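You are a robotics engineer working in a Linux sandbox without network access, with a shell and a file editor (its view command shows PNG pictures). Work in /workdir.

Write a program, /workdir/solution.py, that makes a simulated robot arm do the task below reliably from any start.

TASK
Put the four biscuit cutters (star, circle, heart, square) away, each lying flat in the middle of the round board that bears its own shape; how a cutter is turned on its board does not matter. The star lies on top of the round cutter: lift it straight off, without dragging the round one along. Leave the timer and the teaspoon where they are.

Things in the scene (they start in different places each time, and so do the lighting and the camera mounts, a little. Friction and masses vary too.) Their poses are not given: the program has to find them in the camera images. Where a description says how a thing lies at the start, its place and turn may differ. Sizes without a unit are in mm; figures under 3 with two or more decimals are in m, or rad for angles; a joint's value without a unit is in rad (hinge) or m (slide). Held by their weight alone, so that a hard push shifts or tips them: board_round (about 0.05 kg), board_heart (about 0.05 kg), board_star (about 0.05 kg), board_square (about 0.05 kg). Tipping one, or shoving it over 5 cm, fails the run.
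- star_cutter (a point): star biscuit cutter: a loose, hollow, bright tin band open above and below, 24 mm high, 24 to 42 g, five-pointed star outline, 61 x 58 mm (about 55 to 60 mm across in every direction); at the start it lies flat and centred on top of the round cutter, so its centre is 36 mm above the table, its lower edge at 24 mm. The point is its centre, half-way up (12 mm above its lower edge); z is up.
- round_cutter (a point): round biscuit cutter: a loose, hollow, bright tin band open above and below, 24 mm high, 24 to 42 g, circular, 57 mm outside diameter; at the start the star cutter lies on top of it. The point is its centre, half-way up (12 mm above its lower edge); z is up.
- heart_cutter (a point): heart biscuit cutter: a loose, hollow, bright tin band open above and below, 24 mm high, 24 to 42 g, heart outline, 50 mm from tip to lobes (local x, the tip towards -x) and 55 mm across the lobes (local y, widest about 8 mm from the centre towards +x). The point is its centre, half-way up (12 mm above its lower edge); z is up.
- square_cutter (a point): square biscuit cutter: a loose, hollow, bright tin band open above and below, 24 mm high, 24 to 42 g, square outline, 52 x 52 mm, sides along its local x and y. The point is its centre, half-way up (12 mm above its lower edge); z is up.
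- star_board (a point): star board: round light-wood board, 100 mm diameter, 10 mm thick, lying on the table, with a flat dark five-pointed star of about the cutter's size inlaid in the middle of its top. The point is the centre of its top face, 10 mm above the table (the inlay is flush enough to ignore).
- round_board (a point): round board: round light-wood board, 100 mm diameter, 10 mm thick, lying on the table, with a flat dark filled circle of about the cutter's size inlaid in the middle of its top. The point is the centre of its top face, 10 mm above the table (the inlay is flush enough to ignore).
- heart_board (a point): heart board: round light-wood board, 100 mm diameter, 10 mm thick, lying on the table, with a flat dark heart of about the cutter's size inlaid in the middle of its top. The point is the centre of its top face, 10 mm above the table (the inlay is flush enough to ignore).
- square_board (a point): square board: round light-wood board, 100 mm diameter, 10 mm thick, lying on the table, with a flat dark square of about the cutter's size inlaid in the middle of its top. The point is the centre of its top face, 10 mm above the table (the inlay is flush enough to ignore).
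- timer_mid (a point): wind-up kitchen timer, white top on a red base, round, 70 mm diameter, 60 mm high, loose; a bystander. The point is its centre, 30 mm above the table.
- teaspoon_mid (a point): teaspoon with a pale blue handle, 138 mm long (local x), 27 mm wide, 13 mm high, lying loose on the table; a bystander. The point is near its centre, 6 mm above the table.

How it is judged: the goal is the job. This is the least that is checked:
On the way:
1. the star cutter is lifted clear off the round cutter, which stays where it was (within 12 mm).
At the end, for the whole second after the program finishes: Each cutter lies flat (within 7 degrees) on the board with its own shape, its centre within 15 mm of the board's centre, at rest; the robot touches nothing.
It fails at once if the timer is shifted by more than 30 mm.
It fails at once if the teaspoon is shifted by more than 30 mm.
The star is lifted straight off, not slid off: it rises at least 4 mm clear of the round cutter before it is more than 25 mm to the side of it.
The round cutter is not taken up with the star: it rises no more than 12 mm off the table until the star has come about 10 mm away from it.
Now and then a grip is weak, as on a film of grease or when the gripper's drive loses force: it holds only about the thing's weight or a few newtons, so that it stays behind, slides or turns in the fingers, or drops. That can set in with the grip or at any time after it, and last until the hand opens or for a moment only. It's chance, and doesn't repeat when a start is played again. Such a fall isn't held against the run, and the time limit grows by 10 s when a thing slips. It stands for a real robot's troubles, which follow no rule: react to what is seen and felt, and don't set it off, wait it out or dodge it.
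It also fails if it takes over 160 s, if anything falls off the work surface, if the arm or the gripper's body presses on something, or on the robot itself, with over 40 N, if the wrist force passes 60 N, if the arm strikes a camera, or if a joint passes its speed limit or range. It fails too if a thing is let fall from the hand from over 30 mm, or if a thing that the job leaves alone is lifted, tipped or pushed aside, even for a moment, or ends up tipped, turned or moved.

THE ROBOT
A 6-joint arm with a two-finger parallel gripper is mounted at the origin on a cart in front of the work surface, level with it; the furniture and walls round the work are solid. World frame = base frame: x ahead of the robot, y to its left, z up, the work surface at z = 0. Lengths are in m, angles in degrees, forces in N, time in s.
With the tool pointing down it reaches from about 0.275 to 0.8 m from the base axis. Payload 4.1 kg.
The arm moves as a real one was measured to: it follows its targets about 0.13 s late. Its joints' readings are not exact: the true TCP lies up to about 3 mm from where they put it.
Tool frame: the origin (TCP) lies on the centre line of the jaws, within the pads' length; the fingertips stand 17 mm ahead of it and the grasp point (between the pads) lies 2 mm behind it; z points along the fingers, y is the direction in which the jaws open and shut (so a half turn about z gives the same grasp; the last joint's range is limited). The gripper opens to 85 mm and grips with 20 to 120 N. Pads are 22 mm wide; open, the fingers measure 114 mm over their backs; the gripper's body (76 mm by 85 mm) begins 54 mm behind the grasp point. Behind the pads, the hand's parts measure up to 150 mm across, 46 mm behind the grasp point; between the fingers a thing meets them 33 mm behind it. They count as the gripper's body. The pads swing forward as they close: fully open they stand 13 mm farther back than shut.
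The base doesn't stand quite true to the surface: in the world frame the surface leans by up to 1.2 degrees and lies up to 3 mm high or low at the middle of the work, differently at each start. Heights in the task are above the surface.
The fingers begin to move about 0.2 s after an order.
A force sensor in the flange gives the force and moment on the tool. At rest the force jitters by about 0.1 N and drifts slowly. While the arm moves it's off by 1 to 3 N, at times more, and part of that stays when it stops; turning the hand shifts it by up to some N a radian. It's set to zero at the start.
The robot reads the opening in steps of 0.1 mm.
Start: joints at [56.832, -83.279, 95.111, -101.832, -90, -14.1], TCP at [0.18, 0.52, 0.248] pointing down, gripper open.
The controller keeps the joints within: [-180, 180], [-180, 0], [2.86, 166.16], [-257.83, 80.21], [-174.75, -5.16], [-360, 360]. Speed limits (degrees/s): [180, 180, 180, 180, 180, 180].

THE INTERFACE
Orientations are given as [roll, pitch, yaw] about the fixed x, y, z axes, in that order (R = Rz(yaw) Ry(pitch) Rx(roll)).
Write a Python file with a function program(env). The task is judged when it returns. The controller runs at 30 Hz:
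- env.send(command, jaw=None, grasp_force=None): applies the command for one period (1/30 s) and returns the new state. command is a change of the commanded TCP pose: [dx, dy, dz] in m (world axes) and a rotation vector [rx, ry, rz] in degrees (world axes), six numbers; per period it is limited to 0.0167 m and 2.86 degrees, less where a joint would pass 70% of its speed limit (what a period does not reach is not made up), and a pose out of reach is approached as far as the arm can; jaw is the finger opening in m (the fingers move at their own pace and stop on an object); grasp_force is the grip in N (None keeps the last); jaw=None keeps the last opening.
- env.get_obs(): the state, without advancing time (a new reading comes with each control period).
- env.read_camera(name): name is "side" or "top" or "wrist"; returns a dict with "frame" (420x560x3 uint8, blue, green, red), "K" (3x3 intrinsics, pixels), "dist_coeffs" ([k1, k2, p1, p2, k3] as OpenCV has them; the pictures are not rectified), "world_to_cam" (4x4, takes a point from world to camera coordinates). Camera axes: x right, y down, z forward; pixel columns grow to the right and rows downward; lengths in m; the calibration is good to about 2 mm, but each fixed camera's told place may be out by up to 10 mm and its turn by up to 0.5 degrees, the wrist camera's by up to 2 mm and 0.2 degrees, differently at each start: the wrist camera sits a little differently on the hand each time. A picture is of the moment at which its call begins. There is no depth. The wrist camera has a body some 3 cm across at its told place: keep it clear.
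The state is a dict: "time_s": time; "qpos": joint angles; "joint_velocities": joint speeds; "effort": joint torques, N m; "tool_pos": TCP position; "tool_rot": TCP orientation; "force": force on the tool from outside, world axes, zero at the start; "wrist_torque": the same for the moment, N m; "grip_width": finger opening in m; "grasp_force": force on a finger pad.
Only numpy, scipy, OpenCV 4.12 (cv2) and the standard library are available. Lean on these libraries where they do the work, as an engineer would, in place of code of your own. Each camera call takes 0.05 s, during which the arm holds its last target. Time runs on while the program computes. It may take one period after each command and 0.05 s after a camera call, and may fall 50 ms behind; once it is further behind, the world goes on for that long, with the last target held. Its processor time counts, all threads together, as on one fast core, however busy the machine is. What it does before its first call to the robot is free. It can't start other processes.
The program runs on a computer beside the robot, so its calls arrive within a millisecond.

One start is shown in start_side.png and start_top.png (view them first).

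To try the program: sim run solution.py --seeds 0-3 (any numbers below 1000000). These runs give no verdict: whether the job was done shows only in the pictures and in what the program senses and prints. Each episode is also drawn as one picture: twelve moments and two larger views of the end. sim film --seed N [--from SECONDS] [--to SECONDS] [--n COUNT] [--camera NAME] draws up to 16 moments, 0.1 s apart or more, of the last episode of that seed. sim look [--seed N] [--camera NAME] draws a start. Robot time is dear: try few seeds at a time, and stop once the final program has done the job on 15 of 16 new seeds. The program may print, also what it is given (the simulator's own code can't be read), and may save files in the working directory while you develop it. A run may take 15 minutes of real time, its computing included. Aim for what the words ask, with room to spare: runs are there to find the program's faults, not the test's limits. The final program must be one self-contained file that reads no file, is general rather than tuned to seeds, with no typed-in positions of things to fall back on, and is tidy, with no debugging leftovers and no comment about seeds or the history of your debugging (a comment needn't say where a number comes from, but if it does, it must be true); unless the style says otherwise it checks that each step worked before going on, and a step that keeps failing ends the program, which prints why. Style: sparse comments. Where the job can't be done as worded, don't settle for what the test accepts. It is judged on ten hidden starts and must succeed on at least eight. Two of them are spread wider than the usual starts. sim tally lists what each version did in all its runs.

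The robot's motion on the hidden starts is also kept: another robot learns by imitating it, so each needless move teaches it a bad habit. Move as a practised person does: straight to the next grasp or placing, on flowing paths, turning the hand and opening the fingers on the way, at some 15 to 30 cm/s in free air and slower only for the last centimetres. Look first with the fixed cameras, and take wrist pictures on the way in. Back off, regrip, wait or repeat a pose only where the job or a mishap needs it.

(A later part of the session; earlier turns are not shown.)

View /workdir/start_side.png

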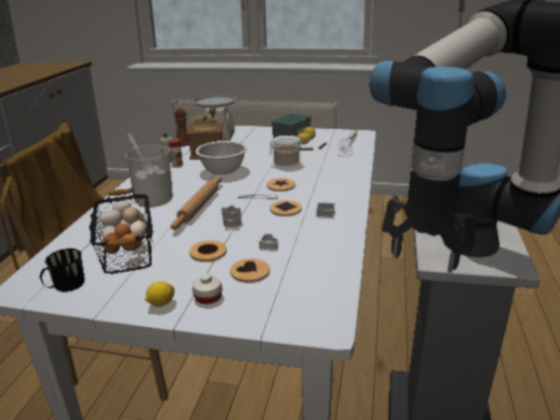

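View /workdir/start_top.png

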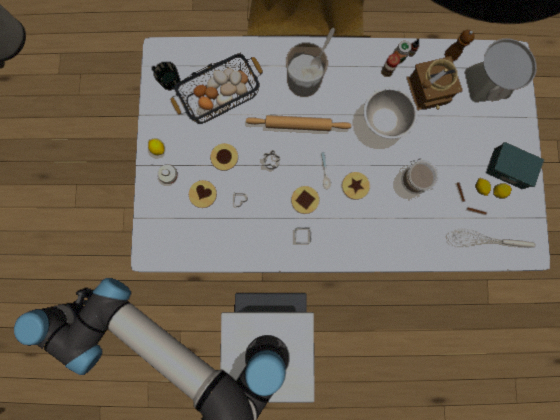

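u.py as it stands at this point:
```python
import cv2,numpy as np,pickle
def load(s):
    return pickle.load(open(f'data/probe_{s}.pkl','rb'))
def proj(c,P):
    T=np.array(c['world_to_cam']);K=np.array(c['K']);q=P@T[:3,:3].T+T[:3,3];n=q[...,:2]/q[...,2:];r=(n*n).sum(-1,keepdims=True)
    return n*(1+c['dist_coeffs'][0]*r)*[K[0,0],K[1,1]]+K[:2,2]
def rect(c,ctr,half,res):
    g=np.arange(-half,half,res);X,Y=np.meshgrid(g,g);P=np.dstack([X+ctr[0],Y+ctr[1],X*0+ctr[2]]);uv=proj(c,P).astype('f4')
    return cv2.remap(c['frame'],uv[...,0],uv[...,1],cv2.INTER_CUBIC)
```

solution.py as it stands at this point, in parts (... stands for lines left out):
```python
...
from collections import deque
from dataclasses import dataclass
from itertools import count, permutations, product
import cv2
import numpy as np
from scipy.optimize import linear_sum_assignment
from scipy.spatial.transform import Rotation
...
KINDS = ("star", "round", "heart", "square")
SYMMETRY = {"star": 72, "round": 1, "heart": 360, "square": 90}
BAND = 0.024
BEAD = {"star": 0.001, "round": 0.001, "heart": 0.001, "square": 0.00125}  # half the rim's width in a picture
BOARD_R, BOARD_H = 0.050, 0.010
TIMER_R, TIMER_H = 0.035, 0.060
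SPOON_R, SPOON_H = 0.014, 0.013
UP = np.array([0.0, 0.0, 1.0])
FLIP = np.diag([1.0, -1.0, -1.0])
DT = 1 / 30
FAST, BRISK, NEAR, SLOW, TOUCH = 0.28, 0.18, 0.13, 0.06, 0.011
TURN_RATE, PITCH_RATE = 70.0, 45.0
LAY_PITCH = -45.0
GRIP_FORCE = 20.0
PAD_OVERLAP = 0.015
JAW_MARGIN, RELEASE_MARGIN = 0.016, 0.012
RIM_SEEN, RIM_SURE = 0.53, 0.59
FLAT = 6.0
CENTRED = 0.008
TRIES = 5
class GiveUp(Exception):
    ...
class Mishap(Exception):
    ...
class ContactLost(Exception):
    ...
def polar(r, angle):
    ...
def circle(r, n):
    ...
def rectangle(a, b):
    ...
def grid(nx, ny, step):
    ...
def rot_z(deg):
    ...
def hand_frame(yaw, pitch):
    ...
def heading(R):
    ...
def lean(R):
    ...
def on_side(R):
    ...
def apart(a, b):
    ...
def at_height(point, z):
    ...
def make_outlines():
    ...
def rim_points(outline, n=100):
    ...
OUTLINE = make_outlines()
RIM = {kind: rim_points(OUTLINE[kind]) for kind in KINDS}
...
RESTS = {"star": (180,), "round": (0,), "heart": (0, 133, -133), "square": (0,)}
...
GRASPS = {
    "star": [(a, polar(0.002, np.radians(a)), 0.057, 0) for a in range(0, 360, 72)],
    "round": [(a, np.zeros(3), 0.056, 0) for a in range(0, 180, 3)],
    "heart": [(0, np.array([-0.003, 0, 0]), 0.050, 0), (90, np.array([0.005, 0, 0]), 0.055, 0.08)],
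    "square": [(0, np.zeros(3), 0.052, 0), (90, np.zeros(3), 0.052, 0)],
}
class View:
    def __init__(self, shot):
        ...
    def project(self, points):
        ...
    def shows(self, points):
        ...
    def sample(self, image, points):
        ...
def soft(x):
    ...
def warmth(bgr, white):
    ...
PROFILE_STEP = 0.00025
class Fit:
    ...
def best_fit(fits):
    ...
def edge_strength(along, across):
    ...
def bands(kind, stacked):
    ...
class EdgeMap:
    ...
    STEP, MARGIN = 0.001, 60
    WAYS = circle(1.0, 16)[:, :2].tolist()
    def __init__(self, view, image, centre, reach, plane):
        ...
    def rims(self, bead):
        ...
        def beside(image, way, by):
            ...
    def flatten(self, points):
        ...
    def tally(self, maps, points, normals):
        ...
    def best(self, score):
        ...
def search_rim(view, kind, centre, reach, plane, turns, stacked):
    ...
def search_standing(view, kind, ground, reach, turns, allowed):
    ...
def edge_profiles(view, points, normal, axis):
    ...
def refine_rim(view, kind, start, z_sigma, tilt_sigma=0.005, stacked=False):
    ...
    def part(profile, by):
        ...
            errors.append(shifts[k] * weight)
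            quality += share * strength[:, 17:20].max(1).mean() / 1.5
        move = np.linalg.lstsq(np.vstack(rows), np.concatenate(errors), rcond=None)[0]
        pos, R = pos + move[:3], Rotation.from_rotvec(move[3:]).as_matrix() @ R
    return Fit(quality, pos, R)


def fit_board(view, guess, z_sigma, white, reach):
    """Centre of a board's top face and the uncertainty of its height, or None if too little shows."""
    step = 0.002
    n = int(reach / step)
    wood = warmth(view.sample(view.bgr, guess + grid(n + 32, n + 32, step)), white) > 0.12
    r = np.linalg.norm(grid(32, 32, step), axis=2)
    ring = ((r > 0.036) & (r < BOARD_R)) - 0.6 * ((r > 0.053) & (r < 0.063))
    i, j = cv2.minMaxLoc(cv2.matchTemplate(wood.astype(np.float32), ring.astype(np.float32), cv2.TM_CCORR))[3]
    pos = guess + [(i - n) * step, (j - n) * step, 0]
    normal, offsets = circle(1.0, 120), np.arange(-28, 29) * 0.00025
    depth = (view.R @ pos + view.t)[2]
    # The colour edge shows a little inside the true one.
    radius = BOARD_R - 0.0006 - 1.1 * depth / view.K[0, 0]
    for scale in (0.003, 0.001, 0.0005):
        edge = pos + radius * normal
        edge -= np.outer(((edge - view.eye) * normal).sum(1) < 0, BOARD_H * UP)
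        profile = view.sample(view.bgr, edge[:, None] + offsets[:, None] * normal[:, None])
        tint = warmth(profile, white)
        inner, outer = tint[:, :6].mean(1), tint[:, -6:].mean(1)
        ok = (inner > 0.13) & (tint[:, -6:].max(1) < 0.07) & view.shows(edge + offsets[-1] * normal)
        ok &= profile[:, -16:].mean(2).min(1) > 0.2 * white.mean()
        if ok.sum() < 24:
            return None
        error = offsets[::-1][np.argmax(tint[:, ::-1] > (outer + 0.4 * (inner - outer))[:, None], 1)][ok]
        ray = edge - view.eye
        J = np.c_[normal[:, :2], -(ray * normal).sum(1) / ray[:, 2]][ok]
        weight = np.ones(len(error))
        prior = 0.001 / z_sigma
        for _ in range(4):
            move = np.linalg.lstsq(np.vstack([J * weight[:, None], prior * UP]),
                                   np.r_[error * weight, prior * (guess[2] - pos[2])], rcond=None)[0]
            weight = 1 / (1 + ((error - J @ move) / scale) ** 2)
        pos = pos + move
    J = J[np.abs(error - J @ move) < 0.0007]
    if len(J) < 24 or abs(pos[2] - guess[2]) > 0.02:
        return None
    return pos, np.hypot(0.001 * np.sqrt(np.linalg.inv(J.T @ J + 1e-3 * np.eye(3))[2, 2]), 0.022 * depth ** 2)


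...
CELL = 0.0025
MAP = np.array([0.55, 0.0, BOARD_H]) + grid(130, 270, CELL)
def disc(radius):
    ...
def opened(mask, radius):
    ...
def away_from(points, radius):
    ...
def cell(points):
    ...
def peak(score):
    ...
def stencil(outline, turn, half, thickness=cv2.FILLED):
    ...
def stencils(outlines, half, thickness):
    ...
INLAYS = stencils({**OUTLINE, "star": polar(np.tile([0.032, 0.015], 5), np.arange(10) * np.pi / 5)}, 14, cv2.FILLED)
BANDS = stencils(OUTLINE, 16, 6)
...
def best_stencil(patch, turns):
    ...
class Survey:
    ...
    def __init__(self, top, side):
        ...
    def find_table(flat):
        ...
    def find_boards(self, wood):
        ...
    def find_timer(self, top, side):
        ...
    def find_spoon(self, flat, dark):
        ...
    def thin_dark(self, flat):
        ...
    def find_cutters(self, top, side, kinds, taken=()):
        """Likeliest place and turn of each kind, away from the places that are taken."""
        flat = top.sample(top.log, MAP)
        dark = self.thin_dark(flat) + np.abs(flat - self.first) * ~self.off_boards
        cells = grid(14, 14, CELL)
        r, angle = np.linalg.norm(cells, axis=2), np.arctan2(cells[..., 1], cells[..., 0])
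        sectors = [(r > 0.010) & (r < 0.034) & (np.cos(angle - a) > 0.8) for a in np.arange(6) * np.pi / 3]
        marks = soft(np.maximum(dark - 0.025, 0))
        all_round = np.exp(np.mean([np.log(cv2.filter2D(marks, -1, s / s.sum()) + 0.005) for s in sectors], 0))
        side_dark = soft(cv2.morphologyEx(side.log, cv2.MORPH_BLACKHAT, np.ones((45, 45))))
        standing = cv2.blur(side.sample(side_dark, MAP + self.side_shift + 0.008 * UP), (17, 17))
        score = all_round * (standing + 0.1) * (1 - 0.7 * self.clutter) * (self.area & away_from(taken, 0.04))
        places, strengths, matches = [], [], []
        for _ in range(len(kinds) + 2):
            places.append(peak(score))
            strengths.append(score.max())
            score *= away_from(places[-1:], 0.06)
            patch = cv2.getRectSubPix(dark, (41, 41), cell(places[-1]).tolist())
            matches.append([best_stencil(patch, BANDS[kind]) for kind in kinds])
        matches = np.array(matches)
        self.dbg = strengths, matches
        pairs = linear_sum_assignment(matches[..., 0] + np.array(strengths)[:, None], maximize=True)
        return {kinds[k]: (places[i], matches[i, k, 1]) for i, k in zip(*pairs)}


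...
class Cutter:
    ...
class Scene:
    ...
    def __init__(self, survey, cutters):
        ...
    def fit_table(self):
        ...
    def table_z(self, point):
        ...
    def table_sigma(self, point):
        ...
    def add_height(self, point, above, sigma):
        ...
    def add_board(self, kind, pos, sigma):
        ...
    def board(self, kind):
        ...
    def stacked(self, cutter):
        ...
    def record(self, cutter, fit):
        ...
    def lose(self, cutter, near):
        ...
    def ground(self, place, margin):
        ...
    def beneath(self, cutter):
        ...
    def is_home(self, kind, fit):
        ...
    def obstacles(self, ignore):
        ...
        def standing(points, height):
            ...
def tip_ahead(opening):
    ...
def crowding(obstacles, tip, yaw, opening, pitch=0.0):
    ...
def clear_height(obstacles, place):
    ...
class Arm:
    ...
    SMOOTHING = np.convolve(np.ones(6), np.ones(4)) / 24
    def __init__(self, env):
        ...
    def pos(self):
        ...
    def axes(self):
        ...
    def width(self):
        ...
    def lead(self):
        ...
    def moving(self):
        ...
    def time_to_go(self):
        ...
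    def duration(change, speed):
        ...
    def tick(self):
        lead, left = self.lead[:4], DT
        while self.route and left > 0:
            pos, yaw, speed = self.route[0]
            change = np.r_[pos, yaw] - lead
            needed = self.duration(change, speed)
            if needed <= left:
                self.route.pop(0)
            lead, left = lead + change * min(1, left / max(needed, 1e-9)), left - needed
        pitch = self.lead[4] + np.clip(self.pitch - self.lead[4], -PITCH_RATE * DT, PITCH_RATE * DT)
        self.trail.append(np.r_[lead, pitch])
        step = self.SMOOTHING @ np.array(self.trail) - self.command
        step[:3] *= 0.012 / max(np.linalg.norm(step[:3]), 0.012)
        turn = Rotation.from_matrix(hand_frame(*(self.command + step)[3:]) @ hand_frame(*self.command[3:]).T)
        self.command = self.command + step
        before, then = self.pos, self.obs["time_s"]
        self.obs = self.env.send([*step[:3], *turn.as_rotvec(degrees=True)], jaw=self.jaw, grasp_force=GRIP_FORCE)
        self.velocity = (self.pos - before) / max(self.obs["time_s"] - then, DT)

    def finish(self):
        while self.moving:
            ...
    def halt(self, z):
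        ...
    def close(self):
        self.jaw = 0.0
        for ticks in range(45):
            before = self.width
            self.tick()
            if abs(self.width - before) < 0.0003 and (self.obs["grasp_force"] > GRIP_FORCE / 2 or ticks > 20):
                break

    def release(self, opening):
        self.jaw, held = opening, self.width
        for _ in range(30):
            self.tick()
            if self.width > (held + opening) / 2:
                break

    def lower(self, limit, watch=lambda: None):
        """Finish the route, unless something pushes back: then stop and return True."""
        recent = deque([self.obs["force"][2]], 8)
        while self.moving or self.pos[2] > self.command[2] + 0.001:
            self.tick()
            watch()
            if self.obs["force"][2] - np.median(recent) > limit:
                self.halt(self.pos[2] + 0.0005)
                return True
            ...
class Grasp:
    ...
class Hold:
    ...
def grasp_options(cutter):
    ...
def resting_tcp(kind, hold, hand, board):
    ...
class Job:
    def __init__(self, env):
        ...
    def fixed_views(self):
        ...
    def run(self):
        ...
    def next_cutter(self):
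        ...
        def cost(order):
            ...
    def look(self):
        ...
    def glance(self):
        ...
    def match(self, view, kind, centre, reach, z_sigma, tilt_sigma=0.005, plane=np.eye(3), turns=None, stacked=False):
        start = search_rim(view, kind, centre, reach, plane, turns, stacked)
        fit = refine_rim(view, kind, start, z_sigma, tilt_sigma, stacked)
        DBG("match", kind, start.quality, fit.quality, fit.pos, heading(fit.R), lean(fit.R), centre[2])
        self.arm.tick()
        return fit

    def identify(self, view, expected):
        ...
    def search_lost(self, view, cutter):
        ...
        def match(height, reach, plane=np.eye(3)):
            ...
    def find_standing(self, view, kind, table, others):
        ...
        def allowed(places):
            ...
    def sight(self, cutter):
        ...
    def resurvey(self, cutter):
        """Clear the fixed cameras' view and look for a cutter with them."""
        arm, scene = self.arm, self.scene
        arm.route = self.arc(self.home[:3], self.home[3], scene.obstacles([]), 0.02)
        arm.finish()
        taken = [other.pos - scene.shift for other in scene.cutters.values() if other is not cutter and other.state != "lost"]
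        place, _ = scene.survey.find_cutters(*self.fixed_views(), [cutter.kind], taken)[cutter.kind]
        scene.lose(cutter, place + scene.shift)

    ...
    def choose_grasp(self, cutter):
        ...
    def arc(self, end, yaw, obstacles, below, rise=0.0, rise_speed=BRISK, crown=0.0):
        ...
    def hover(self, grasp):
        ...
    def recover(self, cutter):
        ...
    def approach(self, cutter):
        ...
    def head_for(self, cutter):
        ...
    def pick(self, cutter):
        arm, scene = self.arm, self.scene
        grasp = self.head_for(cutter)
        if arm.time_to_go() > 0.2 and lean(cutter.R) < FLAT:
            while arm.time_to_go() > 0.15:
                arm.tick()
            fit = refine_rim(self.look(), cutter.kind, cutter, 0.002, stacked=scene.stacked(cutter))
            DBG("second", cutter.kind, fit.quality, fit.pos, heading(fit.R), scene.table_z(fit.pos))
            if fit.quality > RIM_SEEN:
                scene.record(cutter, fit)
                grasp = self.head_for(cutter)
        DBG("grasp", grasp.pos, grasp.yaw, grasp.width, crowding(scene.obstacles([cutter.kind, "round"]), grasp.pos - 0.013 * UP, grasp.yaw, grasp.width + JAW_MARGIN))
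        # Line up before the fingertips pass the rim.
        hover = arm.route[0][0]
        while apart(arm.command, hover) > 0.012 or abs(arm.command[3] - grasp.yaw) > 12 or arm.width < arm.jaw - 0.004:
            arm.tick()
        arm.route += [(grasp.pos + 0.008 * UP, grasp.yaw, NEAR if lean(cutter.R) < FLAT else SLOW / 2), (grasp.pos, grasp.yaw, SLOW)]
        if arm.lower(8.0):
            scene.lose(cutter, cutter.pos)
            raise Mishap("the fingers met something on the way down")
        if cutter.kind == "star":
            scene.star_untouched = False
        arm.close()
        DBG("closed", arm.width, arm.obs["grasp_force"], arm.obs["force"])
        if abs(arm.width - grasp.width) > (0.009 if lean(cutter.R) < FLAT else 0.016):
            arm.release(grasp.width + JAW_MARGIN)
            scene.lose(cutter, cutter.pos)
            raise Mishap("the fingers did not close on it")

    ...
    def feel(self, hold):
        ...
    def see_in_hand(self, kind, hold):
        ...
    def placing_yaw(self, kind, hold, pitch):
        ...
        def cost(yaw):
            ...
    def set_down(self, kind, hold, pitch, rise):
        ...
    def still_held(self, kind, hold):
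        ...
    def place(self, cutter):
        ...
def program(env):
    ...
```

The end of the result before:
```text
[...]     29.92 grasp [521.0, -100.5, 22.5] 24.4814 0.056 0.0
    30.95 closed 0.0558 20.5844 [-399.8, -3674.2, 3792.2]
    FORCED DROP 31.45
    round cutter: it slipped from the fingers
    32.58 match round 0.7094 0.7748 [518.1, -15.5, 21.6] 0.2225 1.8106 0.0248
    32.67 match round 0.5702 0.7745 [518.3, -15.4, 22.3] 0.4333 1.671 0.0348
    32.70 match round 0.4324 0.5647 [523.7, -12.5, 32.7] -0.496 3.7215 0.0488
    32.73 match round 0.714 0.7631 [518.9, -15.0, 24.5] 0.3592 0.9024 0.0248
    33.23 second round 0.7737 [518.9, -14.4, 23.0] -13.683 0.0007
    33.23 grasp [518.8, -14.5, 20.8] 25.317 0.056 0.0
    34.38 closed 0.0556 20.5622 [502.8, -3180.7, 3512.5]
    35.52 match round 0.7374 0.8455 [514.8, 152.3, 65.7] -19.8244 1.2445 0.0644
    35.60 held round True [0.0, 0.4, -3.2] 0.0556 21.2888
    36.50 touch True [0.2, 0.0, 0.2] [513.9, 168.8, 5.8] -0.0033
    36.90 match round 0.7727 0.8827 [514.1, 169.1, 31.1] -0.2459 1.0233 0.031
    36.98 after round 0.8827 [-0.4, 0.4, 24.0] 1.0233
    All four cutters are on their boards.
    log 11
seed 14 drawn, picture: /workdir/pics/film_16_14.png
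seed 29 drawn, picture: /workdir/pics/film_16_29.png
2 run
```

```bash
cd /workdir; cat > edit8.py <<'E'
s=open('solution.py').read()
def rep(a,b):
    global s
    assert s.count(a)==1,(a,s.count(a)); s=s.replace(a,b)
rep('''def fit_board(''','''def tin_share(view, kind, fit, white):
    """Share of a fitted cutter's wall that is grey, as neither a board nor its inlay is."""
    wall = fit.pos + (RIM[kind][0] - np.array([0.3, 0.5, 0.7])[:, None, None] * BAND * UP) @ fit.R.T
    return np.mean(warmth(view.sample(view.bgr, wall), white) < 0.07)


def fit_board(''')
rep('''        DBG("match", kind,''','''        fit.quality *= min(1, tin_share(view, kind, fit, self.scene.survey.white) / 0.7)
        DBG("match", kind,''')
rep('''        dark = self.thin_dark(flat) + np.abs(flat - self.first) * ~self.off_boards
''','''        change = np.abs(flat - self.first)
        dark = self.thin_dark(flat) + change * ~self.off_boards
''')
rep('''        score = all_round * (standing + 0.1) * (1 - 0.7 * self.clutter) * (self.area & away_from(taken, 0.04))
''','''        score = all_round * (standing + 0.1) * (1 - 0.7 * self.clutter) * (1 + 2 * soft(cv2.blur(change, (15, 15))))
        score *= self.area & away_from(taken, 0.04)
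''')
rep('        self.dbg = strengths, matches\n','')
rep('[other.pos - scene.shift for other in scene.cutters.values() if other is not cutter and other.state != "lost"]','[other.pos - scene.shift for other in scene.cutters.values()]')
rep('''look for a cutter with them.''','''look with them for a cutter that is not where it was sought.''')
rep('''        self.velocity = (self.pos - before) / max(self.obs["time_s"] - then, DT)
''','''        self.velocity = (self.pos - before) / max(self.obs["time_s"] - then, DT)
        if not self.moving and np.linalg.norm(self.velocity) < 0.002 and np.linalg.norm(self.pos - self.command[:3]) > 0.01:
            raise GiveUp("the arm cannot get to where it has to go")
''')
rep('''        while apart(arm.command, hover) > 0.012 or abs(arm.command[3] - grasp.yaw) > 12 or arm.width < arm.jaw - 0.004:
            arm.tick()
''','''        while apart(arm.command, hover) > 0.012 or abs(arm.command[3] - grasp.yaw) > 12:
            arm.tick()
        arm.await_opening(arm.jaw - 0.004)
''')
rep('''    def release(self, opening):
        self.jaw, held = opening, self.width
        for _ in range(30):
            self.tick()
            if self.width > (held + opening) / 2:
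                break
''','''    def release(self, opening):
        self.jaw = opening
        self.await_opening(opening - RELEASE_MARGIN / 2)

    def await_opening(self, width):
        for _ in range(90):
            if self.width > width:
                return
            self.tick()
        raise GiveUp("the fingers do not open")
''')
open('solution.py','w').write(s)
E
python3 edit8.py; cat > t11.py <<'E'
from solution import *; from u import load; import pickle
for s,i,p,k in ((20,8,[.6207,-.075,.012],'round'),(20,6,[.6207,-.075,.012],'round'),(15,7,[.4929,0,.008],'round'),(15,2,[.4385,.2122,.012],'heart'),(23,12,[.6104,-.266,.017],'square')):
  log,_=load(s); v=View([c for c in log if c['name']=='wrist'][i]);o=[];white=np.median(log[0]['frame'][150:250,150:400].reshape(-1,3),0)
  for h in (0,.014,.024,.038):
    f=refine_rim(v,k,search_rim(v,k,p+h*UP,.05,np.eye(3),None,False),.01,.15);o.append('%.2f/%.2f'%(f.quality,tin_share(v,k,f,white)))
  print(k,o)
for r in (1,2,3,4,5,9,10,11):
  L=pickle.load(open(f'data/run_{r}.pkl','rb'));white=np.median(L['shots'][0]['frame'][150:250,150:400].reshape(-1,3),0);o=[]
  for t,i,a in L['dbg']:
    if a[0]=='match' and a[3]>.6 and a[6]<5: o.append(tin_share(View(L['shots'][i]),a[1],Fit(0,a[4],rot_z(a[5])),white))
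  print(r,np.sort(o)[:6].round(2))
E
python3 t11.py; sed -n '/^# -* the scene/,$p' solution.py
```

```text
round ['0.58/0.00', '0.59/0.00', '0.59/0.00', '0.47/0.00']
round ['0.51/0.00', '0.56/0.00', '0.57/0.00', '0.45/0.00']
round ['0.69/0.00', '0.69/0.00', '0.78/0.00', '0.64/0.00']
heart ['0.40/0.00', '0.37/0.00', '0.52/0.00', '0.53/0.00']
square ['0.62/0.00', '0.54/0.00', '0.61/0.00', '0.35/0.00']
1 [0.95 0.99 0.99 1.   1.   1.  ]
2 [0.93 0.95 0.98 1.   1.   1.  ]
3 [0.95 0.96 0.96 0.98 1.   1.  ]
4 [0.94 0.96 0.97 0.98 1.   1.  ]
5 [0.92 0.95 0.97 0.98 1.   1.  ]
9 [0.35 0.4  0.9  0.93 0.94 0.95]
10 [0.95 0.95 0.96 0.96 0.96 0.97]
11 [0.91 0.91 0.92 0.92 0.93 0.95]
# ---------------------------------------------------------------- the scene

@dataclass
class Cutter:
    kind: str
    pos: np.ndarray
    R: np.ndarray
    state: str = "surveyed"  # then "seen", "lost" or "placed"
    failures: int = 0


class Scene:
    """Where things are, in the frame in which the wrist camera finds them."""

    def __init__(self, survey, cutters):
        self.survey = survey
        self.shift = np.zeros(3)
        self.sightings = {kind: [] for kind in KINDS}
        self.heights = []
        self.star_untouched = True
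        self.fit_table()
        self.cutters = {}
        for kind in KINDS:
            place, turn = cutters["star" if kind == "round" else kind]
            self.cutters[kind] = Cutter(kind, at_height(place, BAND * (1 + (kind == "star"))), rot_z(turn))
        edges = cv2.morphologyEx(survey.clutter.astype(np.uint8), cv2.MORPH_GRADIENT, np.ones((2, 2)))
        self.clutter, self.clutter_height = MAP[edges > 0][::3], survey.clutter_height[edges > 0][::3]

    def fit_table(self):
        rows = np.reshape(self.heights, (-1, 4))
        A = np.vstack([np.c_[rows[:, :2] - [0.5, 0], np.ones(len(rows))] / rows[:, 3:], np.diag(1 / np.array([0.012, 0.012, 0.003]))])
        self.plane_cov = np.linalg.inv(A.T @ A)
        self.plane = self.plane_cov @ A.T @ np.r_[rows[:, 2] / rows[:, 3], 0, 0, 0]

    def table_z(self, point):
        return (point[..., :2] - [0.5, 0]) @ self.plane[:2] + self.plane[2]

    def table_sigma(self, point):
        row = np.array([point[0] - 0.5, point[1], 1])
        return np.sqrt(row @ self.plane_cov @ row + 0.0015 ** 2)

    def add_height(self, point, above, sigma):
        self.heights.append([point[0], point[1], point[2] - above, sigma])
        self.fit_table()

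    def add_board(self, kind, pos, sigma):
        self.sightings[kind].append((pos, sigma))
        self.add_height(pos, BOARD_H, sigma)
        shift = at_height(np.mean([self.board(k) - self.survey.boards[k] for k in KINDS if self.sightings[k]], 0), 0)
        for cutter in self.cutters.values():
            if cutter.state == "surveyed":
                cutter.pos = cutter.pos + shift - self.shift
        self.shift = shift

    def board(self, kind):
        if self.sightings[kind]:
            places, sigmas = zip(*self.sightings[kind])
            return np.average(places, 0, np.array(sigmas) ** -4)
        place = self.survey.boards[kind] + self.shift
        return at_height(place, self.table_z(place) + BOARD_H)

    def stacked(self, cutter):
        """Whether this is the star, still on the round cutter as it began."""
        return cutter.kind == "star" and self.star_untouched

    def record(self, cutter, fit):
        cutter.pos, cutter.R, cutter.state = fit.pos, fit.R, "seen"
        if self.star_untouched:
            star, under = self.cutters["star"], self.cutters["round"]
            under.pos, under.state = star.pos - BAND * UP, star.state

    def lose(self, cutter, near):
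        """Note that a cutter has to be looked for, and that it may have knocked placed ones."""
        cutter.pos, cutter.state = near, "lost"
        for other in self.cutters.values():
            if other.state == "placed" and apart(other.pos, near) < 0.075:
                other.state = "seen"

    def ground(self, place, margin):
        """Height of the table at a place, or of a board that comes within margin of it."""
        boards = [self.board(kind) for kind in KINDS]
        return max([self.table_z(place)] + [board[2] for board in boards if apart(board, place) < BOARD_R + margin])

    def beneath(self, cutter):
        return [other for other in self.cutters.values()
                if other.state != "lost" and apart(other.pos, cutter.pos) < 0.03 and other.pos[2] < cutter.pos[2] - 0.008]

    def is_home(self, kind, fit):
        board = self.board(kind)
        return apart(fit.pos, board) < CENTRED and lean(fit.R) < FLAT and abs(fit.pos[2] - board[2] - BAND) < 0.008

    def obstacles(self, ignore):
        """Points on the tops of things, and how much each matters."""
        def standing(points, height):
            return np.c_[points[:, :2], self.table_z(points) + height]

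        timer = self.survey.timer + self.shift
        parts = [standing(timer + circle(TIMER_R + 0.004, 24), TIMER_H - 0.01), standing(timer + circle(0.018, 8), TIMER_H + 0.006),
                 standing(((self.survey.spoon + self.shift)[:, None] + circle(SPOON_R, 8)).reshape(-1, 3), SPOON_H)]
        weights = [2.0, 2.0, 2.0]
        for kind, cutter in self.cutters.items():
            parts.append(self.board(kind) + circle(BOARD_R, 32))
            weights.append(0.7)
            if kind not in ignore and cutter.state != "lost":
                exact = cutter.state != "surveyed"
                parts.append(cutter.pos + (RIM[kind][0][::4] @ cutter.R.T if exact else circle(0.034, 24)))
                weights.append(1.0)
        parts.append(standing(self.clutter + self.shift, self.clutter_height))
        weights.append(0.5)
        return np.vstack(parts), np.repeat(weights, [len(part) for part in parts])


# ---------------------------------------------------------------- the arm

def tip_ahead(opening):
    return np.interp(opening, [0, 0.03, 0.055, 0.07, 0.085], [0.017, 0.0162, 0.013, 0.0093, 0.004])


def crowding(obstacles, tip, yaw, opening, pitch=0.0):
    """Cost of how near the hand comes to things with its fingertips at tip; 0 if there is room."""
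    points, weights = obstacles
    x, y, z = ((points - tip) @ hand_frame(yaw, pitch)).T
    z = z + 0.004
    half_y = np.interp(z, [0.02, 0.05], [opening / 2 + 0.015, 0.076])
    half_x = np.interp(z, [0.03, 0.04, 0.065, 0.07], [0.011, 0.02, 0.02, 0.04])
    gap = np.hypot(np.maximum(np.abs(x) - half_x, 0), np.maximum(np.abs(y) - half_y, 0)) + np.minimum(np.abs(y) - half_y, 0) * (np.abs(x) < half_x)
    return np.max(weights * (z > 0) * np.clip(1 - gap / 0.02, 0, 2) ** 2)


def clear_height(obstacles, place):
    """Lowest height at which the fingertips, or what they hold, pass over a place however the hand is turned."""
    points = obstacles[0]
    return np.max(points[:, 2] + 0.016 - np.interp(apart(points, place), [0.06, 0.09, 0.11], [0, 0.05, 0.15]))


class Arm:
    """Follows waypoints (position, yaw, speed), rounding the corners; pitch and jaws go their own pace."""
    SMOOTHING = np.convolve(np.ones(6), np.ones(4)) / 24

    def __init__(self, env):
        self.env, self.obs = env, env.get_obs()
        self.command = np.r_[self.obs["tool_pos"], self.obs["tool_rot"][2], 0]
        self.trail = deque([self.command] * len(self.SMOOTHING), len(self.SMOOTHING))
        self.route, self.pitch, self.jaw, self.velocity = [], 0.0, None, np.zeros(3)

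    @property
    def pos(self):
        return np.array(self.obs["tool_pos"])

    @property
    def axes(self):
        return Rotation.from_euler("xyz", self.obs["tool_rot"], degrees=True).as_matrix()

    @property
    def width(self):
        return self.obs["grip_width"]

    @property
    def lead(self):
        return self.trail[-1]

    @property
    def moving(self):
        return bool(self.route) or np.ptp(self.trail, axis=0).max() > 1e-7

    def time_to_go(self):
        poses = [self.lead[:4]] + [np.r_[pos, yaw] for pos, yaw, _ in self.route]
        return sum(self.duration(b - a, speed) for a, b, (_, _, speed) in zip(poses, poses[1:], self.route))

    @staticmethod
    def duration(change, speed):
        return max(np.linalg.norm(change[:3]) / speed, abs(change[3]) / TURN_RATE)

    def tick(self):
        lead, left = self.lead[:4], DT
        while self.route and left > 0:
            pos, yaw, speed = self.route[0]
            change = np.r_[pos, yaw] - lead
            needed = self.duration(change, speed)
            if needed <= left:
                self.route.pop(0)
            lead, left = lead + change * min(1, left / max(needed, 1e-9)), left - needed
        pitch = self.lead[4] + np.clip(self.pitch - self.lead[4], -PITCH_RATE * DT, PITCH_RATE * DT)
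        self.trail.append(np.r_[lead, pitch])
        step = self.SMOOTHING @ np.array(self.trail) - self.command
        step[:3] *= 0.012 / max(np.linalg.norm(step[:3]), 0.012)
        turn = Rotation.from_matrix(hand_frame(*(self.command + step)[3:]) @ hand_frame(*self.command[3:]).T)
        self.command = self.command + step
        before, then = self.pos, self.obs["time_s"]
        self.obs = self.env.send([*step[:3], *turn.as_rotvec(degrees=True)], jaw=self.jaw, grasp_force=GRIP_FORCE)
        self.velocity = (self.pos - before) / max(self.obs["time_s"] - then, DT)
        if not self.moving and np.linalg.norm(self.velocity) < 0.002 and np.linalg.norm(self.pos - self.command[:3]) > 0.01:
            raise GiveUp("the arm cannot get to where it has to go")

    def finish(self):
        while self.moving:
            self.tick()

    def halt(self, z):
        """Give up the route and go to a height at once."""
        self.route = []
        self.trail.extend([np.r_[pose[:2], z, pose[3:]] for pose in self.trail])
        self.tick()

    def close(self):
        self.jaw = 0.0
        for ticks in range(45):
            before = self.width
            self.tick()
            if abs(self.width - before) < 0.0003 and (self.obs["grasp_force"] > GRIP_FORCE / 2 or ticks > 20):
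                break

    def release(self, opening):
        self.jaw = opening
        self.await_opening(opening - RELEASE_MARGIN / 2)

    def await_opening(self, width):
        for _ in range(90):
            if self.width > width:
                return
            self.tick()
        raise GiveUp("the fingers do not open")

    def lower(self, limit, watch=lambda: None):
        """Finish the route, unless something pushes back: then stop and return True."""
        recent = deque([self.obs["force"][2]], 8)
        while self.moving or self.pos[2] > self.command[2] + 0.001:
            self.tick()
            watch()
            if self.obs["force"][2] - np.median(recent) > limit:
                self.halt(self.pos[2] + 0.0005)
                return True
            recent.append(self.obs["force"][2])
            if not self.moving and abs(self.velocity[2]) < 0.001:
                break
        return False


# ---------------------------------------------------------------- the job

@dataclass
class Grasp:
    pos: np.ndarray
    yaw: float
    width: float


@dataclass
class Hold:
    """A held cutter's pose in the tool frame, and where it would land if it slipped now."""
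    width: float
    offset: np.ndarray
    axes: np.ndarray
    landing: np.ndarray
    felt: bool = True


def grasp_options(cutter):
    """Direction of the jaws, place of the fingertips, width and drawback of each way to take a cutter."""
    if on_side(cutter.R):
        jaws = np.cross(UP, cutter.R[:, 2])
        rim = RIM[cutter.kind][0] @ cutter.R.T
        across = rim @ jaws
        tip = cutter.pos - cutter.R[:, 2] * BAND / 2 + jaws * (across.min() + across.max()) / 2 + (rim[:, 2].max() - 0.042) * UP
        return [(np.degrees(np.arctan2(jaws[1], jaws[0])), tip, np.ptp(across) + 0.002, 0)]
    return [(heading(cutter.R) + angle, cutter.pos + cutter.R @ (point - PAD_OVERLAP / 2 * UP) - PAD_OVERLAP / 2 * UP, width, drawback)
            for angle, point, width, drawback in GRASPS[cutter.kind]]


def resting_tcp(kind, hold, hand, board):
    """Where the TCP is when the cutter just touches the board and, let go, comes to lie in its middle."""
    R, rim = hand @ hold.axes, RIM[kind][0]
    depth = rim @ R[2]
    low = rim[depth < depth.min() + 0.0005].mean(0)
    flattened = Rotation.align_vectors([UP], [R[:, 2]])[0].apply(R @ low)
    return board + flattened - R @ (low - BAND * UP) - hand @ hold.offset


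class Job:
    def __init__(self, env):
        self.env, self.arm = env, Arm(env)
        self.home = self.arm.command.copy()
        top, side = self.fixed_views()
        survey = Survey(top, side)
        self.scene = Scene(survey, survey.find_cutters(top, side, ("star", "heart", "square")))
        self.glanced = set()

    def fixed_views(self):
        return View(self.env.read_camera("top")), View(self.env.read_camera("side"))

    def run(self):
        while (cutter := self.next_cutter()) is not None:
            try:
                cutter = self.recover(cutter) if cutter.state == "lost" else self.approach(cutter)
                if self.scene.is_home(cutter.kind, cutter):
                    cutter.state = "placed"
                else:
                    self.pick(cutter)
                    self.place(cutter)
            except Mishap as mishap:
                print(f"{cutter.kind} cutter: {mishap}")
                cutter.failures += 1
                if cutter.failures >= TRIES:
                    raise GiveUp(f"the {cutter.kind} cutter failed {TRIES} times, last because {mishap}") from mishap

    def next_cutter(self):
        """The first of the order with the least travel; a cutter that went astray comes first."""
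        cutters = self.scene.cutters
        todo = [kind for kind in KINDS if cutters[kind].state != "placed"]

        def cost(order):
            if "star" in order and "round" in order[:order.index("star")] and self.scene.star_untouched:
                return np.inf
            starts = [self.arm.pos] + [self.scene.board(kind) for kind in order]
            travel = sum(apart(a, cutters[kind].pos) for a, kind in zip(starts, order))
            return travel - 10 * cutters[order[0]].failures

        return cutters[min(permutations(todo), key=cost)[0]] if todo else None

    # ---- looking

    def look(self):
        """Take a wrist picture and measure the boards in it."""
        arm, scene = self.arm, self.scene
        arm.obs = self.env.get_obs()
        view = View(self.env.read_camera("wrist"))
        blur = 0.008 * np.linalg.norm(arm.velocity)
        for kind in KINDS:
            guess = scene.board(kind)
            if view.shows(guess + circle(BOARD_R, 12)).sum() >= 7:
                reach = 0.012 if scene.sightings[kind] else 0.034
                found = fit_board(view, guess, 2 * scene.table_sigma(guess), scene.survey.white, reach)
                if found and found[1] < 0.01:
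                    DBG("board", kind, found[0], found[1])
                    scene.add_board(kind, found[0], np.hypot(found[1], blur))
        return view

    def glance(self):
< truncated lines 352-391 >
...ight, reach, plane=np.eye(3)):
            fit = self.match(view, kind, table + height * UP, reach, 0.01, 0.15, plane)
            fit.quality *= not any(apart(fit.pos, other.pos) < 0.03 and abs(fit.pos[2] - other.pos[2]) < 0.01 for other in others)
            return fit

        best = best_fit(match(height, 0.06) for height in (BAND, BAND + BOARD_H, 2 * BAND))
        for tilt, height in ((12, 0.03), (25, 0.036), (25, 0.046)):
            if best.quality < RIM_SURE:
                planes = Rotation.from_rotvec(circle(tilt, 8), degrees=True).as_matrix()
                best = best_fit([best] + [match(height, 0.05, plane) for plane in planes])
        if best.quality > RIM_SURE and lean(best.R) < FLAT:
            # Its apparent size is a poor guide to height if it has turned over; what it lies on is a better one.
            supports = [scene.ground(best.pos, -0.005)] + [other.pos[2] for other in others if apart(other.pos, best.pos) < 0.03]
            z = min(supports, key=lambda support: abs(support + BAND - best.pos[2])) + BAND
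            centre = view.eye + (best.pos - view.eye) * (z - view.eye[2]) / (best.pos[2] - view.eye[2])
            return self.match(view, kind, centre, 0.008, 0.001, 0.15)
        if best.quality < RIM_SURE:
            best = best_fit([best, self.find_standing(view, kind, table, others)])
        return best

    def find_standing(self, view, kind, table, others):
        scene = self.scene
        keep_out = [(other.pos, 0.035) for other in others] + [(scene.survey.timer + scene.shift, TIMER_R + 0.01)]

        def allowed(places):
            tin = warmth(view.sample(view.bgr, places + 0.015 * UP), scene.survey.white) < 0.08
            return np.all([tin] + [apart(places, point) > radius for point, radius in keep_out], 0)

        fits = []
        for ground in (table, table + BOARD_H * UP):
            fit = search_standing(view, kind, ground, 0.06, range(0, 180, 6), allowed)
            middle = fit.pos - fit.R[:, 2] * BAND / 2
            turns = np.degrees(np.arctan2(fit.R[1, 2], fit.R[0, 2])) + np.arange(-12, 13, 2)
            fits.append(search_standing(view, kind, at_height(middle, scene.ground(middle, 0)), 0.012, turns, allowed))
            DBG("standing", fit.quality, fits[-1].quality, fits[-1].pos, fits[-1].R[:, 2])
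        return best_fit(fits)

    def sight(self, cutter):
        """Take a picture of a cutter; return it, or the one that lies in its place, or None."""
        view, scene = self.look(), self.scene
        if cutter.state == "surveyed":
            return self.identify(view, cutter)
        if cutter.state == "lost":
            fit = self.search_lost(view, cutter)
        else:
            fit = self.match(view, cutter.kind, cutter.pos, 0.016, 0.0015, stacked=scene.stacked(cutter))
        if fit.quality < (RIM_SURE if cutter.state == "lost" else RIM_SEEN):
            return None
        scene.record(cutter, fit)
        return cutter

    def resurvey(self, cutter):
        """Clear the fixed cameras' view and look with them for a cutter that is not where it was sought."""
        arm, scene = self.arm, self.scene
        arm.route = self.arc(self.home[:3], self.home[3], scene.obstacles([]), 0.02)
        arm.finish()
        taken = [other.pos - scene.shift for other in scene.cutters.values()]
        place, _ = scene.survey.find_cutters(*self.fixed_views(), [cutter.kind], taken)[cutter.kind]
        scene.lose(cutter, place + scene.shift)

    # ---- planning

    def choose_grasp(self, cutter):
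        scene, now, options = self.scene, self.arm.lead[3], []
        beneath = scene.beneath(cutter)
        obstacles = scene.obstacles([c.kind for c in [cutter] + beneath])
        for jaws, tip, width, drawback in grasp_options(cutter):
            turn = (jaws - now) % 180 - 90
            yaw = now + turn - 180 * np.sign(turn) * (abs(now + turn - self.home[3]) > 220)
            cost = drawback + abs(yaw - now) / 250 + crowding(obstacles, tip, yaw, width + JAW_MARGIN)
            options.append((cost, tip, yaw, width))
        _, tip, yaw, width = min(options, key=lambda option: option[0])
        fingers = tip + np.outer([-1, 1], rot_z(yaw)[:, 1] * (width / 2 + 0.008))
        floor = max([scene.ground(finger, 0.012) for finger in fingers] + [other.pos[2] for other in beneath])
        return Grasp(at_height(tip, max(tip[2], floor + 0.003) + tip_ahead(width)), yaw, width)

    def arc(self, end, yaw, obstacles, below, rise=0.0, rise_speed=BRISK, crown=0.0):
        """Waypoints straight up by at least rise, then over everything to end; below is what hangs under the TCP."""
        start, start_yaw = self.arm.lead[:3], self.arm.lead[3]
        share = np.linspace(0, 1, 17)
        path = start + np.outer(share, end - start)
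        path[1:-1, :2] *= np.maximum(1, 0.3 / np.linalg.norm(path[1:-1, :2], axis=1))[:, None]
        z = np.array([clear_height(obstacles, p) + below for p in path])
        z[0], z[-1] = max(z[0], start[2] + rise), max(z[-1], end[2])
        z = np.maximum(z, z[0] + (z[-1] - z[0]) * share + crown * np.sin(np.pi * share))
        for _ in range(150):
            z[1:-1] = np.maximum(z[1:-1], (z[:-2] + z[2:]) / 2)
        return [(at_height(p, height), start_yaw + (yaw - start_yaw) * s, FAST if s else rise_speed)
                for p, height, s in zip(path, z, share)]

    def hover(self, grasp):
        tips = clear_height(self.scene.obstacles([]), grasp.pos)
        return at_height(grasp.pos, tips + tip_ahead(grasp.width + JAW_MARGIN))

    # ---- picking

    def recover(self, cutter):
        """Look down on where a lost cutter should be, from two sides if need be."""
        arm, scene = self.arm, self.scene
        arm.jaw, arm.pitch = 0.085, 0.0
        lookout = at_height(cutter.pos, scene.table_z(cutter.pos) + 0.125)
        for turn in (0, -60 if arm.lead[3] > self.home[3] else 60):
            arm.route = self.arc(lookout, arm.lead[3] + turn, scene.obstacles([]), 0.02, min(0.04, lookout[2] - arm.lead[2]))
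            arm.finish()
            if self.sight(cutter):
                return cutter
        self.resurvey(cutter)
        raise Mishap("it is not to be seen there")

    def approach(self, cutter):
        """Come in over a cutter, hand turned and opened for it, until the wrist camera has it."""
        arm, scene = self.arm, self.scene
        grasp = self.choose_grasp(cutter)
        hover = self.hover(grasp)
        back = at_height(arm.lead[:3] - hover, 0)
        lookout = hover + back * 0.04 / max(np.linalg.norm(back), 0.08) + (0.055 if cutter.state == "surveyed" else 0.035) * UP
        arm.route = self.arc(lookout, grasp.yaw, scene.obstacles([]), 0.012) + [(hover, grasp.yaw, NEAR)]
        arm.jaw = grasp.width + JAW_MARGIN
        while True:
            arm.tick()
            arrived = not arm.moving
            if apart(arm.pos, hover) > 0.07:
                self.glance()
            elif arrived or apart(arm.pos, hover) < 0.035 and np.linalg.norm(arm.velocity[:2]) < 0.16:
                if (found := self.sight(cutter)) is not None:
                    return found
                if arrived:
                    scene.lose(cutter, cutter.pos)
                    raise Mishap("it is not where it was expected")

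    def head_for(self, cutter):
        grasp = self.choose_grasp(cutter)
        self.arm.jaw = grasp.width + JAW_MARGIN
        self.arm.route = [(self.hover(grasp), grasp.yaw, NEAR)]
        return grasp

    def pick(self, cutter):
        arm, scene = self.arm, self.scene
        grasp = self.head_for(cutter)
        if arm.time_to_go() > 0.2 and lean(cutter.R) < FLAT:
            while arm.time_to_go() > 0.15:
                arm.tick()
            fit = refine_rim(self.look(), cutter.kind, cutter, 0.002, stacked=scene.stacked(cutter))
            DBG("second", cutter.kind, fit.quality, fit.pos, heading(fit.R), scene.table_z(fit.pos))
            if fit.quality > RIM_SEEN:
                scene.record(cutter, fit)
                grasp = self.head_for(cutter)
        DBG("grasp", grasp.pos, grasp.yaw, grasp.width, crowding(scene.obstacles([cutter.kind, "round"]), grasp.pos - 0.013 * UP, grasp.yaw, grasp.width + JAW_MARGIN))
        # Line up before the fingertips pass the rim.
        hover = arm.route[0][0]
        while apart(arm.command, hover) > 0.012 or abs(arm.command[3] - grasp.yaw) > 12:
            arm.tick()
        arm.await_opening(arm.jaw - 0.004)
        arm.route += [(grasp.pos + 0.008 * UP, grasp.yaw, NEAR if lean(cutter.R) < FLAT else SLOW / 2), (grasp.pos, grasp.yaw, SLOW)]
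        if arm.lower(8.0):
            scene.lose(cutter, cutter.pos)
            raise Mishap("the fingers met something on the way down")
        if cutter.kind == "star":
            scene.star_untouched = False
        arm.close()
        DBG("closed", arm.width, arm.obs["grasp_force"], arm.obs["force"])
        if abs(arm.width - grasp.width) > (0.009 if lean(cutter.R) < FLAT else 0.016):
            arm.release(grasp.width + JAW_MARGIN)
            scene.lose(cutter, cutter.pos)
            raise Mishap("the fingers did not close on it")

    # ---- placing

    def feel(self, hold):
        arm = self.arm
        if arm.width < hold.width - 0.014 or hold.felt and arm.obs["grasp_force"] < 0.05:
            raise ContactLost
        hold.landing = arm.pos + 0.12 * arm.velocity

    def see_in_hand(self, kind, hold):
        """Measure how the cutter sits in the fingers, where it may have slid or tipped; False if that is unclear."""
        if on_side(FLIP @ hold.axes):
            return False
        view, tool_pos, tool_axes = self.look(), self.arm.pos, self.arm.axes
        centre, turns = tool_pos + tool_axes @ hold.offset, heading(tool_axes @ hold.axes) + np.arange(-12, 13, 6)
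        fit = self.match(view, kind, centre, 0.008, 0.01, 0.1, turns=turns)
        if fit.quality < RIM_SEEN:
            self.arm.halt(self.arm.command[2])
            planes = Rotation.from_rotvec(np.outer([0, -20, 20, -40, 40], tool_axes[:, 1]), degrees=True).as_matrix()
            fit = best_fit(self.match(view, kind, centre - 0.007 * UP, 0.02, 0.01, 0.2, plane) for plane in planes)
        if fit.quality < RIM_SEEN or np.linalg.norm(fit.pos - centre) > 0.022:
            return False
        hold.offset, hold.axes = tool_axes.T @ (fit.pos - tool_pos), tool_axes.T @ fit.R
        return True

    def placing_yaw(self, kind, hold, pitch):
        obstacles, board, now = self.scene.obstacles([kind]), self.scene.board(kind), self.arm.lead[3]

        def cost(yaw):
            back = hand_frame(yaw, pitch)[:, 2]
            tip = board + (0.02 if pitch else BAND - PAD_OVERLAP) * UP
            stretch = max(abs(np.linalg.norm((board + 0.25 * back)[:2]) - 0.52) - 0.15, 0) if pitch else 0
            return abs(yaw - now) / 250 + 20 * stretch + crowding(obstacles, tip, yaw, hold.width + RELEASE_MARGIN, pitch)

        return min((yaw for yaw in now + np.arange(-180, 181, 5) if abs(yaw - self.home[3]) < 230), key=cost)

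    def set_down(self, kind, hold, pitch, rise):
        """Carry the cutter to its board and lower it until it touches."""
        arm, scene = self.arm, self.scene
        yaw = self.placing_yaw(kind, hold, pitch)
        hand = hand_frame(yaw, pitch) @ FLIP
        goal = resting_tcp(kind, hold, hand, scene.board(kind))
        below = goal[2] - scene.board(kind)[2] + (0.01 if pitch else 0)
        arm.route = self.arc(goal + 0.035 * UP, yaw, scene.obstacles([kind]), below, rise, NEAR, 0.006)
        lift = len(arm.route)
        if not pitch:
            arm.route.append((goal + 0.018 * UP, yaw, SLOW))
        while len(arm.route) > 1 or apart(arm.pos, goal) > 0.02 or abs(arm.command[4] - pitch) > 5:
            arm.tick()
            self.feel(hold)
            if len(arm.route) < lift:
                arm.pitch = pitch
            if apart(arm.pos, goal) > 0.07 and not pitch:
                self.glance()

        seen = self.see_in_hand(kind, hold)
        DBG("held", kind, seen, hold.offset, arm.width, arm.obs["grasp_force"])
        self.feel(hold)
        goal = resting_tcp(kind, hold, hand, scene.board(kind))
        lowest = scene.board(kind)[2] + 0.002 + tip_ahead(hold.width)
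        arm.route = [(at_height(goal, min(goal[2] + 0.015, arm.lead[2])), yaw, SLOW)] if seen else []
        arm.route += [(goal + 0.004 * UP, yaw, SLOW if seen else 2 * TOUCH),
                      (at_height(goal, max(goal[2] - 0.006, lowest)), yaw, TOUCH)]
        touched = arm.lower(2.5, lambda: self.feel(hold))
        DBG("touch", touched, arm.pos - goal, scene.board(kind), scene.table_z(goal))

    def still_held(self, kind, hold):
        """Get clear of a cutter that may have fallen, then feel and look for it."""
        arm = self.arm
        arm.halt(max(arm.command[2], arm.pos[2] + 0.015 * (arm.velocity[2] < -0.005)))
        for _ in range(10):
            if arm.width < hold.width - 0.014:
                return False
            arm.tick()
        hold.felt = arm.obs["grasp_force"] > 0.05
        return hold.felt or self.see_in_hand(kind, hold)

    def place(self, cutter):
        arm, scene, kind = self.arm, self.scene, cutter.kind
        hold = Hold(arm.width, arm.axes.T @ (cutter.pos - arm.pos), arm.axes.T @ cutter.R, arm.pos)
        # One taken on its side is tipped far enough to fall flat when let go.
        pitch = LAY_PITCH if on_side(cutter.R) else 0.0
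        if (hand_frame(0, pitch) @ FLIP @ hold.axes)[2, 2] < 0:
            hold.offset, hold.axes = hold.offset - BAND * hold.axes[:, 2], hold.axes @ FLIP
        for attempt in count():
            try:
                self.set_down(kind, hold, pitch, 0.0 if attempt else 0.034)
                break
            except ContactLost:
                if not self.still_held(kind, hold):
                    scene.lose(cutter, hold.landing)
                    raise Mishap("it slipped from the fingers") from None
                hold.felt &= attempt < 2
        arm.release(hold.width + RELEASE_MARGIN)

        arm.route = [(arm.lead[:3] + (0.06 if pitch else 0.04) * UP, arm.lead[3], BRISK)]
        if pitch:
            arm.finish()
            scene.lose(cutter, scene.board(kind))
            return
        for _ in range(4):
            arm.tick()
        fit = self.match(self.look(), kind, scene.board(kind) + BAND * UP, 0.02, 0.002, 0.1)
        DBG("after", kind, fit.quality, fit.pos - scene.board(kind), lean(fit.R))
        if fit.quality < RIM_SEEN or not scene.is_home(kind, fit):
            scene.lose(cutter, scene.board(kind))
            raise Mishap("it does not lie flat in the middle of its board")
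        cutter.pos, cutter.R, cutter.state = fit.pos, fit.R, "placed"


def program(env):
    job = None
    try:
        job = Job(env)
        job.run()
        print("All four cutters are on their boards.")
    except GiveUp as reason:
        print(f"Stopped: {reason}.")
    if job:
        job.arm.finish()
```

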